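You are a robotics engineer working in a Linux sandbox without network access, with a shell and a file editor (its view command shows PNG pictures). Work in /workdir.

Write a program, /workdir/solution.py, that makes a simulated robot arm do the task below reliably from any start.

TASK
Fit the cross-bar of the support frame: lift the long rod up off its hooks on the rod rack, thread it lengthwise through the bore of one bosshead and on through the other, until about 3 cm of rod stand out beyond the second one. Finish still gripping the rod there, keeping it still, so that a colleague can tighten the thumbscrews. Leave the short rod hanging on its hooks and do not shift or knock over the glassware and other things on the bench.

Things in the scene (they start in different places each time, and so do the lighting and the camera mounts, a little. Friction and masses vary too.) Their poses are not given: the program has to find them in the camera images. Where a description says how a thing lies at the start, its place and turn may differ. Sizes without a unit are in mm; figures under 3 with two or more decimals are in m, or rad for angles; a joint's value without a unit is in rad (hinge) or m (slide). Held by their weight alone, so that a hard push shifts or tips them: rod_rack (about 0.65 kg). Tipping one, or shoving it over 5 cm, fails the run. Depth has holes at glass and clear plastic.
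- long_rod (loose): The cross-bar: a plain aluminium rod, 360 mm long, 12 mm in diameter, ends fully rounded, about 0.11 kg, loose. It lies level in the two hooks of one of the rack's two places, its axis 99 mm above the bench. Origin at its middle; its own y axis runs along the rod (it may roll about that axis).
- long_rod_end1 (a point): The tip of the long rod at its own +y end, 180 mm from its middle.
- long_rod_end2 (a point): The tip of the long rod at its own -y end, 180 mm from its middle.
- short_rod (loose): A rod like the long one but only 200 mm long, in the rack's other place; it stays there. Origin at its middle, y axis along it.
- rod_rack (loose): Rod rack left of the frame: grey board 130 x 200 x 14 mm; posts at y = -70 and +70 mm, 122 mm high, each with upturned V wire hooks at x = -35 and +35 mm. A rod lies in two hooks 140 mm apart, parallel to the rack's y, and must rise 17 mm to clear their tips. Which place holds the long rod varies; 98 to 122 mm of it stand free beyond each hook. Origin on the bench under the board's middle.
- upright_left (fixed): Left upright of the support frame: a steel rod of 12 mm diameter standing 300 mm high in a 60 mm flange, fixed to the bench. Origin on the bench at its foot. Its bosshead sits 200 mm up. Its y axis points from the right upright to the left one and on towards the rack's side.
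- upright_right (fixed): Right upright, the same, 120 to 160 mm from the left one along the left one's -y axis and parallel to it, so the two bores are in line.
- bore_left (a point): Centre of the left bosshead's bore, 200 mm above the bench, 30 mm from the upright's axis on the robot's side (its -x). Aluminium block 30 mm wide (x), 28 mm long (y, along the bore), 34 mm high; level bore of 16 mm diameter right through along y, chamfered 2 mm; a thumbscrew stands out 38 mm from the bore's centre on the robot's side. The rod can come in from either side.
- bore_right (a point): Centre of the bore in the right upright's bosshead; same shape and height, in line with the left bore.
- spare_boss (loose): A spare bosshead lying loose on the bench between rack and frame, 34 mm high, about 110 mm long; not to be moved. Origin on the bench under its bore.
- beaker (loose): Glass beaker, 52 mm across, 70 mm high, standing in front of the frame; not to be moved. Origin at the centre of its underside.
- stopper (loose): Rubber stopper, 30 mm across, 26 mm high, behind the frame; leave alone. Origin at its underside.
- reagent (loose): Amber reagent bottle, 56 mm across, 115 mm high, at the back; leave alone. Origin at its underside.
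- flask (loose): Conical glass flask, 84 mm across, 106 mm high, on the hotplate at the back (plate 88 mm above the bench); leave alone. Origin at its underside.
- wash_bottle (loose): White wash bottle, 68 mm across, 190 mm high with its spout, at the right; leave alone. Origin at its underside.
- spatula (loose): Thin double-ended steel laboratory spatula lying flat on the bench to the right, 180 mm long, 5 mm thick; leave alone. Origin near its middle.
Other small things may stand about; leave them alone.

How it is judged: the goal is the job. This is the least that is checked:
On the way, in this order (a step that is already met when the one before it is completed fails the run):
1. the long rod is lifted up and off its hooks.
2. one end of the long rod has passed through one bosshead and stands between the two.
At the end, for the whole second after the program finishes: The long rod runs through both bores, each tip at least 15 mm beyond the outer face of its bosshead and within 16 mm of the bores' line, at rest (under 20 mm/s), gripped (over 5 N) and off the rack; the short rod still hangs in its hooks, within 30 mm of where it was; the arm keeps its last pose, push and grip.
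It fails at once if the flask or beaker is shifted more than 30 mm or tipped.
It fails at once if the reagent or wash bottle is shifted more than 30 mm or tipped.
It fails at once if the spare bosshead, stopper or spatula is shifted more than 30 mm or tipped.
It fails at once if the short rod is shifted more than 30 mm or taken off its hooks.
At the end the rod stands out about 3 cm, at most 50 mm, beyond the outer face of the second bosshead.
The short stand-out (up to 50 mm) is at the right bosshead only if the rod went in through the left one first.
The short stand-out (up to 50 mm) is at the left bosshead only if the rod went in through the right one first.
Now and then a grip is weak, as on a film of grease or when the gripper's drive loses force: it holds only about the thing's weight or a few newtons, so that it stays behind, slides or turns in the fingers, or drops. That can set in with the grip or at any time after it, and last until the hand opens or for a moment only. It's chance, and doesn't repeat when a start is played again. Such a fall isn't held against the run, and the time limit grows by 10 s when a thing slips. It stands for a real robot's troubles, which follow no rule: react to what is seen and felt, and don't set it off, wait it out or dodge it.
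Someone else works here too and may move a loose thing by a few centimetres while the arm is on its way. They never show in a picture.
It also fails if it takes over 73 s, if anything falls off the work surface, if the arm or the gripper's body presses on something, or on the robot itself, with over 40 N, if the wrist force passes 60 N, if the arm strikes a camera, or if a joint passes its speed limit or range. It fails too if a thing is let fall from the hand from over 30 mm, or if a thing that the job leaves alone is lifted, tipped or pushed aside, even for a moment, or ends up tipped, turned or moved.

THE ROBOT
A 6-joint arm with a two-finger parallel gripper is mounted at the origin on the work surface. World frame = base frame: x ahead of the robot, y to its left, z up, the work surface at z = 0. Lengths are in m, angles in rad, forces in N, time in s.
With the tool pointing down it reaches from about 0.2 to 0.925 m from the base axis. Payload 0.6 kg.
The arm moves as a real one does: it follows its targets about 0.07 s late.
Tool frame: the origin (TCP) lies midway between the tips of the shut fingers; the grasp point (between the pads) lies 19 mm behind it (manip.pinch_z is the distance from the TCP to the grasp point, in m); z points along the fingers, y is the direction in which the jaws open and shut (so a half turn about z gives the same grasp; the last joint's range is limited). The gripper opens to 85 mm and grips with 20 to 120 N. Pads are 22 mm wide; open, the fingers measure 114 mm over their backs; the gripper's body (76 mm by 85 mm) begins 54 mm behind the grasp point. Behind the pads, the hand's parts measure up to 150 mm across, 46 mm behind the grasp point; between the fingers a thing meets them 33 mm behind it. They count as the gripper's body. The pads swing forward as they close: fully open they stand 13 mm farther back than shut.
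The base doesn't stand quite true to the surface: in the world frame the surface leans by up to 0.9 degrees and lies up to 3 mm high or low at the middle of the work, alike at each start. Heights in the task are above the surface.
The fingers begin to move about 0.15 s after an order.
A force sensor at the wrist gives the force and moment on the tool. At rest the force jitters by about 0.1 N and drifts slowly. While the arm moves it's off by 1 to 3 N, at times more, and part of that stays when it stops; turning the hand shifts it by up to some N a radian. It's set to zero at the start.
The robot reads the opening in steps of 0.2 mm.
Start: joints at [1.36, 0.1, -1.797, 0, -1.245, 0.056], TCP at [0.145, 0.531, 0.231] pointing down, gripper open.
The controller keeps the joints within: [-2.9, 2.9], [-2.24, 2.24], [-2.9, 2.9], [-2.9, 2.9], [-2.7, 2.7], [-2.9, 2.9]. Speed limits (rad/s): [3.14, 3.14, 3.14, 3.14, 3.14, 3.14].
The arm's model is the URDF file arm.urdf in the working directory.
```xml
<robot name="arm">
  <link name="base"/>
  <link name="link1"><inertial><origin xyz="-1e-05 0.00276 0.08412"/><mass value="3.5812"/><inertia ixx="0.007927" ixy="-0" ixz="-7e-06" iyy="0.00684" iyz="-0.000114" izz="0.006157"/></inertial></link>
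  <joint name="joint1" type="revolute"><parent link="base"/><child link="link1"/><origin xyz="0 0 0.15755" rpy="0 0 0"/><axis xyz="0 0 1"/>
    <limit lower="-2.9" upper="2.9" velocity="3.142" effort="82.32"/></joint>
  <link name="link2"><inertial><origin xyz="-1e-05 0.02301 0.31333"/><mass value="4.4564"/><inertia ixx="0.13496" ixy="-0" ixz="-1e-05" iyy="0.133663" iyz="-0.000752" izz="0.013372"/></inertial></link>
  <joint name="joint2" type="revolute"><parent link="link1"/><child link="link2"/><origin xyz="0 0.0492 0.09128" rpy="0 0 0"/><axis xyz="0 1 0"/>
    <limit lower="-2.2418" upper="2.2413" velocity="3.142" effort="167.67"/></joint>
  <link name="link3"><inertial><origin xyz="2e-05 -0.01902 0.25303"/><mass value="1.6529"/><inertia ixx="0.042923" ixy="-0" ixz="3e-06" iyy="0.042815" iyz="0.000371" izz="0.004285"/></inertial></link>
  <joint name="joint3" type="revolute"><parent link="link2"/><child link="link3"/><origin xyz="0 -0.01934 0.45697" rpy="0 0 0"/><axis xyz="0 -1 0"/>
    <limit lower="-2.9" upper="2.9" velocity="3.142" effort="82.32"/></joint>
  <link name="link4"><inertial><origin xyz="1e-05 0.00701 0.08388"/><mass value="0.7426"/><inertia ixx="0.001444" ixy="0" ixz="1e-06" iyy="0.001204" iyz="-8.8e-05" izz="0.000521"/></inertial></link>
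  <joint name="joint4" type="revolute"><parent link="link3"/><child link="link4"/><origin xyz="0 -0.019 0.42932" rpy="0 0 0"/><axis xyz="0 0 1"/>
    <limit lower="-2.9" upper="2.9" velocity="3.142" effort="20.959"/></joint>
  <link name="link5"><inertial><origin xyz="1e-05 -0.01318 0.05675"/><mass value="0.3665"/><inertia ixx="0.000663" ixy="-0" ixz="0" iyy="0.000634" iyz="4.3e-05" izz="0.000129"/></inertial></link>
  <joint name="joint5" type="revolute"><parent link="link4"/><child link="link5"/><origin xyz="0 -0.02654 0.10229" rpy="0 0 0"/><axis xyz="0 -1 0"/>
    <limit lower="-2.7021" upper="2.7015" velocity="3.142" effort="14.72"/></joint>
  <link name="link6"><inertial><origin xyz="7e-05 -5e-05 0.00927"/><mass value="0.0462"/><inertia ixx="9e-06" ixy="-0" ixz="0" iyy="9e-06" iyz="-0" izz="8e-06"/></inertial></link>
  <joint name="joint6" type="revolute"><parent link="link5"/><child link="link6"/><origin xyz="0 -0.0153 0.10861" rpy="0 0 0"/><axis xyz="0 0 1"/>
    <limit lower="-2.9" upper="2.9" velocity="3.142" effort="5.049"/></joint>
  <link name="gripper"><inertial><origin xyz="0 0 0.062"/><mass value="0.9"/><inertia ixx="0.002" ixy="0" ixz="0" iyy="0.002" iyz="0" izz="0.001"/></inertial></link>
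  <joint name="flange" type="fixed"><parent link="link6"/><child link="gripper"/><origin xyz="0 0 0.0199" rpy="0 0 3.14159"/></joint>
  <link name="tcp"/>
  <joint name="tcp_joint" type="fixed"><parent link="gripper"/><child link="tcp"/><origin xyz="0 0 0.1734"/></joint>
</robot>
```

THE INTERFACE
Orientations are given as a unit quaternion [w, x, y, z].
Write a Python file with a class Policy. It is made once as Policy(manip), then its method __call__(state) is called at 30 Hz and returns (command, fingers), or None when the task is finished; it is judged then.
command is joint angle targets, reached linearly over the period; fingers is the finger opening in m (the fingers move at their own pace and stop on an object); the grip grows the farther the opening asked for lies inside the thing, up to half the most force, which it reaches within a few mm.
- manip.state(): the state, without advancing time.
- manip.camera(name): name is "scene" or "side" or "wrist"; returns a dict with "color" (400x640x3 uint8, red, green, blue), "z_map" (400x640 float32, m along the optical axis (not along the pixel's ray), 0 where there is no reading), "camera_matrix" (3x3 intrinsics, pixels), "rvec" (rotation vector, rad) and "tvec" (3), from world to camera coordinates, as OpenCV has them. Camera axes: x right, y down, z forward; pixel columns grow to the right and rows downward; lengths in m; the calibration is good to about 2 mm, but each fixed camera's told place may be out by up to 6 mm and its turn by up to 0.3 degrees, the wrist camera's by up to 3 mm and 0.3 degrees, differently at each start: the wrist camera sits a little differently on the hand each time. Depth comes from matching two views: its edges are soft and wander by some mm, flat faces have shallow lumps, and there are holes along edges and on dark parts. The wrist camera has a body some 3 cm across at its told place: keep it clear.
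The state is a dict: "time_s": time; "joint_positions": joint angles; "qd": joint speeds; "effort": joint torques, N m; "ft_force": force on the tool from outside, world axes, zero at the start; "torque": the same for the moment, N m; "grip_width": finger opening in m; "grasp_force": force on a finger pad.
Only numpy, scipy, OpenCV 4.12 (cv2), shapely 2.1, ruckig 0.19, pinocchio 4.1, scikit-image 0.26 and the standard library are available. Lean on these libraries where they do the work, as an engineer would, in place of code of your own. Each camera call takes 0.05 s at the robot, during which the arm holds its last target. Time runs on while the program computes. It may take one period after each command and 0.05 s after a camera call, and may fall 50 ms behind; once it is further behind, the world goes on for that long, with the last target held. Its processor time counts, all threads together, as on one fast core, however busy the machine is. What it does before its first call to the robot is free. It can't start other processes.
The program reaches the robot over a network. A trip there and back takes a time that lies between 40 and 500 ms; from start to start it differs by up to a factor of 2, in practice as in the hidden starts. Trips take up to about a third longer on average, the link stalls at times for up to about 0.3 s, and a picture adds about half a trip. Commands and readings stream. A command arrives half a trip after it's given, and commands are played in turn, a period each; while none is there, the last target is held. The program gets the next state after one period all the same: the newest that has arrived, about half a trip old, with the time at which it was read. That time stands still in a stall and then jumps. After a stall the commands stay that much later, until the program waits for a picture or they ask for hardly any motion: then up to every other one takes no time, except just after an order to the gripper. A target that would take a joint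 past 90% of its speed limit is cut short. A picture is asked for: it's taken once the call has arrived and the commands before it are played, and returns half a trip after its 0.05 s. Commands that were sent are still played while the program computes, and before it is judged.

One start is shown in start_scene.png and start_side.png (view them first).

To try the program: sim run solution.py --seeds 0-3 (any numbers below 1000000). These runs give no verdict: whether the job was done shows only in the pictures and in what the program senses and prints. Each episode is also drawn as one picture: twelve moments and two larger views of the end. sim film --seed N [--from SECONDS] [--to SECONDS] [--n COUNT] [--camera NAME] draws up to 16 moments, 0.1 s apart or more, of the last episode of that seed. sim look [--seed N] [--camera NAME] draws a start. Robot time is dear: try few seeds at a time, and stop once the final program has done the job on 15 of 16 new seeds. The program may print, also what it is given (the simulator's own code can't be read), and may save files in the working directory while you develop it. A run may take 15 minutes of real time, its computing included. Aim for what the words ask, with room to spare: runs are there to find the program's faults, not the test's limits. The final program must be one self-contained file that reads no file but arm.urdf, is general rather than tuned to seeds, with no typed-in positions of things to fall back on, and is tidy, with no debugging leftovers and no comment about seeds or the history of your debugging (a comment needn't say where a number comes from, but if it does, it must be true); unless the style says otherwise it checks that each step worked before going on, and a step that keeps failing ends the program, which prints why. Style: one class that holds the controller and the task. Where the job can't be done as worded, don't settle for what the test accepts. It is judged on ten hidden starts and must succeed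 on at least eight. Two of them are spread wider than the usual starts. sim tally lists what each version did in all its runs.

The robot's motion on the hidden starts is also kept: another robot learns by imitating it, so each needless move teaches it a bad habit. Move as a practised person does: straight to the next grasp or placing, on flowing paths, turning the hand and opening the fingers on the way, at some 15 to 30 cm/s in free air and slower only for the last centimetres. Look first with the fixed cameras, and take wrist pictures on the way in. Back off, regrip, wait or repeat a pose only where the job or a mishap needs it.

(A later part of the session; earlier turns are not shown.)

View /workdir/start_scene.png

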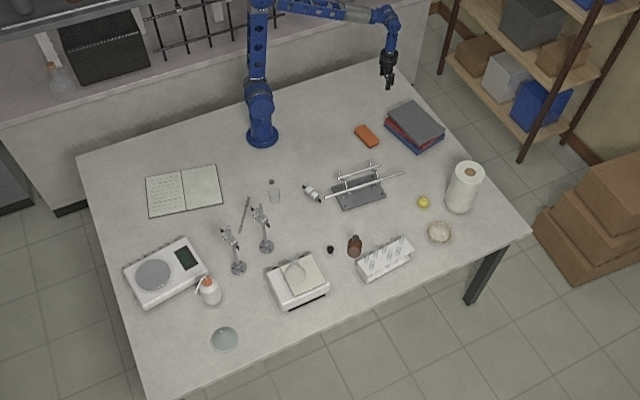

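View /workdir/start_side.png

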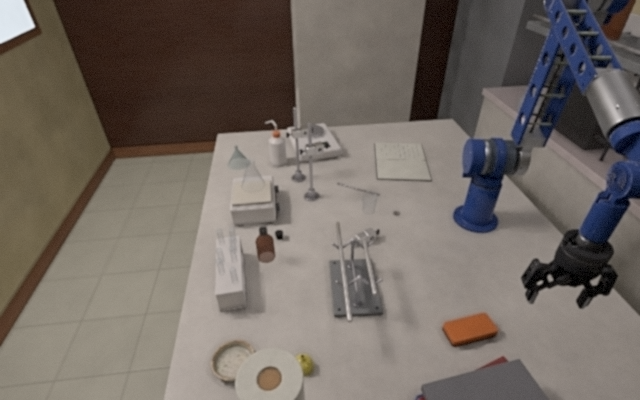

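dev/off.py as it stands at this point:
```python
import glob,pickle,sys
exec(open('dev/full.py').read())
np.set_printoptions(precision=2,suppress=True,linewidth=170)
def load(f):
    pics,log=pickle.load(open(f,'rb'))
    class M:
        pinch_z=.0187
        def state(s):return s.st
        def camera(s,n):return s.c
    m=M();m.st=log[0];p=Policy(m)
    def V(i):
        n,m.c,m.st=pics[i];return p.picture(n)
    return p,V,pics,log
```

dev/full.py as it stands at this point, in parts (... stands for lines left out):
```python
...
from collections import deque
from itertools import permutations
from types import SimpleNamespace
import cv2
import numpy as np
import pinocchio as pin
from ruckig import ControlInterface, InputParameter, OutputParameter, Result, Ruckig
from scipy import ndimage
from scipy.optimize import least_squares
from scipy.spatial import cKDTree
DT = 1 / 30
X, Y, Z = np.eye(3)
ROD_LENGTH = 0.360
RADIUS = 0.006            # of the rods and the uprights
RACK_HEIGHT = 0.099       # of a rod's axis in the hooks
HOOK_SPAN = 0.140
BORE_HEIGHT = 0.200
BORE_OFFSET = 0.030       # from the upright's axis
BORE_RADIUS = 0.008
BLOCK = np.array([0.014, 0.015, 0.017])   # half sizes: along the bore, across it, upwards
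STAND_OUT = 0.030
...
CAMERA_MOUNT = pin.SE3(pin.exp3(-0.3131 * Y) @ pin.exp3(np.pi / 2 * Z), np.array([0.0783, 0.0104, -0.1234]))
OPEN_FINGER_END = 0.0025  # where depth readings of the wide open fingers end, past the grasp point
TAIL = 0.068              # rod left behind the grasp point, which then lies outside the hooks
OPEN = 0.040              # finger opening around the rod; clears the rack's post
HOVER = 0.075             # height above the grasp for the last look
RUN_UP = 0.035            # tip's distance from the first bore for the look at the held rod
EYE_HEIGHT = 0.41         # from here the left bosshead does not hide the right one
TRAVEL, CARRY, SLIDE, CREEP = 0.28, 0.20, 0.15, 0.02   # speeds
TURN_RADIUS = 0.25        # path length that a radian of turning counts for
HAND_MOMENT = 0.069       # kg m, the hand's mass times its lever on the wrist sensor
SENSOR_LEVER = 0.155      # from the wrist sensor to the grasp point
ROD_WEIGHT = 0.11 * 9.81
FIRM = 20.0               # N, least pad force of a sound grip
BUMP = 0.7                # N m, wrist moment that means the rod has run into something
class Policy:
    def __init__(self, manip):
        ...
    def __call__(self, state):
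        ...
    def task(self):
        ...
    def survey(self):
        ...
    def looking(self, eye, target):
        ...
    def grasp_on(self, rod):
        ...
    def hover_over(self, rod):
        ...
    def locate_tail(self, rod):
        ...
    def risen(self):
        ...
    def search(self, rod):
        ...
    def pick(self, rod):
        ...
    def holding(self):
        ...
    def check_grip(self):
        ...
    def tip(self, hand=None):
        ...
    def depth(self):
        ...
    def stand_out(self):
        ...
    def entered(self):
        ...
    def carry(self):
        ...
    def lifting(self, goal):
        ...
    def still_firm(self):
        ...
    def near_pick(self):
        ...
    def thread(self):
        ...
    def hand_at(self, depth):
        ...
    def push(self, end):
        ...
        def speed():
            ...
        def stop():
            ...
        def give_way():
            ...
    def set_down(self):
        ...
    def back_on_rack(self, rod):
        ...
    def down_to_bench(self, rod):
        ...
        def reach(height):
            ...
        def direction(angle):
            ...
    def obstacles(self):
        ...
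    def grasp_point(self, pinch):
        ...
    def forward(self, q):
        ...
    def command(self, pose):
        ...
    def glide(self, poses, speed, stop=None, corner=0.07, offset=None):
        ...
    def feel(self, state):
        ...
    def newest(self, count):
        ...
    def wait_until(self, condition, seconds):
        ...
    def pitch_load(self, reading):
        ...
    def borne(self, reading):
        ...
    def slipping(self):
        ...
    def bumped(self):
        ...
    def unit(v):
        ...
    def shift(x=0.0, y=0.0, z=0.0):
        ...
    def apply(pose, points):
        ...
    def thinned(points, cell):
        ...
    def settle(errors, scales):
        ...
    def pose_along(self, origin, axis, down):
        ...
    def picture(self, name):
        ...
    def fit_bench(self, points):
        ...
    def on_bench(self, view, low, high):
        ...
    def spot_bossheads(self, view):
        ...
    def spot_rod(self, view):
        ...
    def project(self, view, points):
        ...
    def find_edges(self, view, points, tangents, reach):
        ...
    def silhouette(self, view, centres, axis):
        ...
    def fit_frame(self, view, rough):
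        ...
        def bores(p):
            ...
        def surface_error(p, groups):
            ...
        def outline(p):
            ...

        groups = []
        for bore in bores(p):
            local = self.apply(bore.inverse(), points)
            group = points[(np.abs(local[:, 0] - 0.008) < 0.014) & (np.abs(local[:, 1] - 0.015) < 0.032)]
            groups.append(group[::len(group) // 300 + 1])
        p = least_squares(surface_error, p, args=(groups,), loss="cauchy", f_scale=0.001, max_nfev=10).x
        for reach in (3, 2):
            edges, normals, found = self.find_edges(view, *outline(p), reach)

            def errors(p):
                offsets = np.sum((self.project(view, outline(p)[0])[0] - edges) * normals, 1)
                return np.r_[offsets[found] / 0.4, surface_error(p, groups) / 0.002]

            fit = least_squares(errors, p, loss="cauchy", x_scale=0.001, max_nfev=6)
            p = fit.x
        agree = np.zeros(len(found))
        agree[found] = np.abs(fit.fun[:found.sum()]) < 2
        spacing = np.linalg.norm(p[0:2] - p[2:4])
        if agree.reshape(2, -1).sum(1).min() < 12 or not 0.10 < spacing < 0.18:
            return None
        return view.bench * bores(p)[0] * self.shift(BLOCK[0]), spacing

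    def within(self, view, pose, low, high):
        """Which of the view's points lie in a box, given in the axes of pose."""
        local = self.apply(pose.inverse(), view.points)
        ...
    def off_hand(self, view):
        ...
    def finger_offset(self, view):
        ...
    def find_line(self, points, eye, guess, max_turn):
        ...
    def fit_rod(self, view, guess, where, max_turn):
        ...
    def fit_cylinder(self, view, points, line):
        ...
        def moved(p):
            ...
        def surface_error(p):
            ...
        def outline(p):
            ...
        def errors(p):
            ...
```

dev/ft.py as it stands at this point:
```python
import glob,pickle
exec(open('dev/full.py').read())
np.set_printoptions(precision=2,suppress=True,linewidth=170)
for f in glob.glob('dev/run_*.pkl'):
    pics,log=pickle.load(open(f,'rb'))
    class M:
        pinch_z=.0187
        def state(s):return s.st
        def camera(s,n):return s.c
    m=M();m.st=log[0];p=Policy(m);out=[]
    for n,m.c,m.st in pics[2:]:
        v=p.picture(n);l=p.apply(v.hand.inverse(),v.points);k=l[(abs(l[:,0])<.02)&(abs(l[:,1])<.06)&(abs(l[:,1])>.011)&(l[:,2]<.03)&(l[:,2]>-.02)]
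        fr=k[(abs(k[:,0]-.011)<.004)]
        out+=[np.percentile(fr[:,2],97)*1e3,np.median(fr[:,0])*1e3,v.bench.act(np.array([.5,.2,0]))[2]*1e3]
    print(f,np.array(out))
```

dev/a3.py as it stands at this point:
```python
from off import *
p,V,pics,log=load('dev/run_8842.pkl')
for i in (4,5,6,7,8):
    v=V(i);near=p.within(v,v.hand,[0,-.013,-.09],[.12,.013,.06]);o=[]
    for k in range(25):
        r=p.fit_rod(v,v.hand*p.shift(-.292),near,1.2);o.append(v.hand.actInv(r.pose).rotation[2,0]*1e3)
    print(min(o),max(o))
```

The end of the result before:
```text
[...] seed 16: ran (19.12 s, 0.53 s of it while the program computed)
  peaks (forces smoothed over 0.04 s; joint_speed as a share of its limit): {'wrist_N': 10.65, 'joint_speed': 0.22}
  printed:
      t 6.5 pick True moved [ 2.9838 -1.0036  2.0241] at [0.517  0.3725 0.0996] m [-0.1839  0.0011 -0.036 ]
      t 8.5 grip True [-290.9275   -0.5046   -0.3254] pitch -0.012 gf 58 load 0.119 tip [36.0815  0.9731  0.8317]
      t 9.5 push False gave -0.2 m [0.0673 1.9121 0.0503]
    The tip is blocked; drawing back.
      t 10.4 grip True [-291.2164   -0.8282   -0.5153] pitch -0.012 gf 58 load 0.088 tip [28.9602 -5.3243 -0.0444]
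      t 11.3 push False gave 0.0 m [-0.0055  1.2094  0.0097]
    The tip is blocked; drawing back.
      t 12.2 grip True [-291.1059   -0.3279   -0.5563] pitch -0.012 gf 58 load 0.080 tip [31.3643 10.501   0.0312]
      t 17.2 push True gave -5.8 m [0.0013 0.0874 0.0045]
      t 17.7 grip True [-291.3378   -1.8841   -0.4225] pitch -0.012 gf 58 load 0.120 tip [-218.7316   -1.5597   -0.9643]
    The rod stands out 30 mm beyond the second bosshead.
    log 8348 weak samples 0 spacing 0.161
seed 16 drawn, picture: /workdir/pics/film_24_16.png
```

```bash
cd /workdir; cat > dev/a4.py <<'E'
from off import *
import off
src=open('dev/full.py').read().replace("        if agree.reshape(2, -1)","        self.dbg=(p,outline(p)[0],edges,agree,p0)\n        if agree.reshape(2, -1)").replace("        for reach in (3, 2):","        p0=p.copy()\n        for reach in (3, 2):")
exec(src,off.__dict__)
ims=[]
for f in sorted(glob.glob('dev/run_*.pkl'))[:int(sys.argv[2]) if len(sys.argv)>2 else 99][int(sys.argv[1]):]:
    p,V,pics,log=load(f);v=V(2);r=p.fit_frame(v,p.spot_bossheads(V(0)));d=p.dbg
    print(f,r is not None,(d[0]-d[4])*1e3,d[0][4]*1e3,d[3].reshape(2,-1).sum(1))
    im=cv2.resize(cv2.convertScaleAbs(pics[2][1]['color'][...,::-1],alpha=1.3),None,fx=4,fy=4,interpolation=cv2.INTER_CUBIC);uv=p.project(v,d[1])[0]
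    for u,a in zip(uv,d[3]):cv2.circle(im,(int(u[0]*4+2),int(u[1]*4+2)),1,(0,255,0) if a else (0,0,255),-1)
    m=uv.mean(0)*4;ims.append(cv2.putText(cv2.getRectSubPix(im,(480,760),(m[0],m[1])),f[-8:-4],(5,20),0,.7,(0,255,255),2))
while len(ims)%4:ims.append(ims[0]*0)
cv2.imwrite('dev/o.png',np.vstack([np.hstack(ims[i:i+4]) for i in range(0,len(ims),4)]))
E
python dev/a4.py 0; cat > dev/a5.py <<'E'
from off import *
p,V,pics,log=load('dev/run_8842.pkl')
v=V(5);near=p.within(v,v.hand,[0,-.013,-.09],[.12,.013,.06]);us=p.off_hand(v)&(v.height>.007)
for k in range(40):
    l=p.find_line(v.points[near&us],v.camera.translation,v.hand,1.2);r=p.fit_cylinder(v,v.points[us],l)
    print(v.hand.actInv(l).rotation[:,0],v.hand.actInv(l).translation*1e3,r and (v.hand.actInv(r[0]).rotation[:,0],round(r[1]*1e3),round(r[2]*1e3)))
l=p.apply(v.hand.inverse(),v.points[near&us]);print(np.histogram2d(l[:,2],l[:,0],[np.arange(-.09,.06,.01),np.arange(0,.1,.01)])[0].astype(int))
E
python dev/a5.py | tail -36
```

View /workdir/dev/o.png

```text
dev/run_0547.pkl True [-0.08 -0.3   0.81 -0.18  0.45] -0.11288318115805586 [115. 104.]
dev/run_1006.pkl True [-3.85 -1.77 -3.06 -1.13  1.39] -0.025111112799606313 [84. 71.]
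dev/run_4407.pkl True [-0.74 -0.9   3.66 -1.39  0.99] 0.8594610540704678 [109.  72.]
dev/run_5675.pkl True [-3.02 -0.95  3.78 -1.68  0.82] -0.15351847896160614 [92. 71.]
dev/run_7794.pkl True [-3.9  -0.69  0.35 -1.16  2.21] -0.08065298127247214 [95. 33.]
dev/run_8348.pkl True [ 4.03  0.74 -3.51  0.32  0.37] 0.6487927646340881 [100.  73.]
dev/run_8631.pkl True [ 2.02 -0.54  2.86 -0.11  0.45] 0.0048740431493337335 [46. 93.]
dev/run_8842.pkl True [-0.62 -0.18 -1.98 -0.47  0.41] -0.7266082525341583 [108.  86.]
[ 0.97 -0.   -0.26] [ 43.18  -1.55 -12.49] (array([ 0.96,  0.  , -0.28]), -88, 24)
[ 0.99 -0.04 -0.16] [ 43.48  -1.91 -11.14] (array([ 0.96,  0.  , -0.28]), -88, 24)
[ 0.97 -0.   -0.26] [ 43.33  -1.62 -12.49] (array([ 0.96,  0.  , -0.28]), -88, 24)
[ 0.97 -0.   -0.26] [ 43.33  -1.62 -12.49] (array([ 0.96,  0.  , -0.28]), -88, 24)
[ 0.99 -0.04 -0.16] [ 43.48  -1.91 -11.14] (array([ 0.96,  0.  , -0.28]), -88, 24)
[ 0.97 -0.   -0.26] [ 43.33  -1.62 -12.49] (array([ 0.96,  0.  , -0.28]), -88, 24)
[ 0.97 -0.03 -0.22] [ 44.38  -1.82 -12.16] (array([ 0.96,  0.  , -0.28]), -89, 23)
[ 0.97 -0.01 -0.25] [ 43.53  -1.63 -12.45] (array([ 0.96,  0.  , -0.28]), -88, 24)
[ 0.98 -0.03 -0.21] [ 44.45  -1.86 -12.02] (array([ 0.96,  0.  , -0.28]), -89, 23)
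[ 0.97 -0.01 -0.25] [ 43.53  -1.63 -12.45] (array([ 0.96,  0.  , -0.28]), -88, 24)
[ 0.98 -0.08 -0.18] [ 42.56  -2.65 -11.2 ] (array([ 0.96,  0.  , -0.28]), -87, 25)
[ 0.69 -0.1  -0.72] [46.15 -2.34 -3.37] (array([ 0.86,  0.03, -0.51]), -35, 28)
[ 0.7  -0.08 -0.7 ] [47.5  -0.18 -3.26] (array([ 0.76,  0.05, -0.65]), -62, 27)
[ 0.97 -0.01 -0.25] [ 43.53  -1.63 -12.45] (array([ 0.96,  0.  , -0.28]), -88, 24)
[ 0.97 -0.01 -0.26] [ 43.38  -1.79 -12.37] (array([ 0.96,  0.  , -0.28]), -88, 24)
[ 0.69 -0.11 -0.72] [45.52 -2.51 -3.02] (array([ 0.9 ,  0.02, -0.43]), -30, 29)
[ 0.68 -0.09 -0.73] [45.86 -1.17 -3.85] (array([ 0.94,  0.01, -0.33]), -26, 29)
[ 0.98 -0.05 -0.19] [ 44.31  -1.93 -11.73] (array([ 0.96,  0.  , -0.28]), -89, 23)
[ 0.49 -0.03 -0.87] [33.18  0.63  2.32] None
[ 0.97 -0.01 -0.25] [ 43.53  -1.63 -12.45] (array([ 0.96,  0.  , -0.28]), -88, 24)
[ 0.97 -0.02 -0.24] [ 43.94  -1.6  -12.53] (array([ 0.96,  0.  , -0.28]), -88, 24)
[ 0.97 -0.01 -0.25] [ 43.53  -1.63 -12.45] (array([ 0.96,  0.  , -0.28]), -88, 24)
[[   0    0    0    0    0    0    0    0    0]
 [   0    0    0    0    0    0    0    0    0]
 [   0    0    0    0    0    0    0    0    0]
 [   0    0    0    0    0    0    0    0    0]
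 [   0    0    0    0    0    0    0    0    0]
 [   0    0    0    0    0    0    0    0    0]
 [   0    0    0    0  474 1576 1130    0    0]
 [   0  227  713 1262 1039  180  119    0    0]
 [   0  103   87   57   17   27   18    0    0]
 [   0    6   17   25   22   10   10    0    0]
 [   0   11   12    5    8    8    3    0    0]
 [   1    7    1    1    2    2    2    0    0]
 [   2    4    0    0    0    1    5    0    0]
 [   1    0    1    0    0    2    0    0    0]]
```

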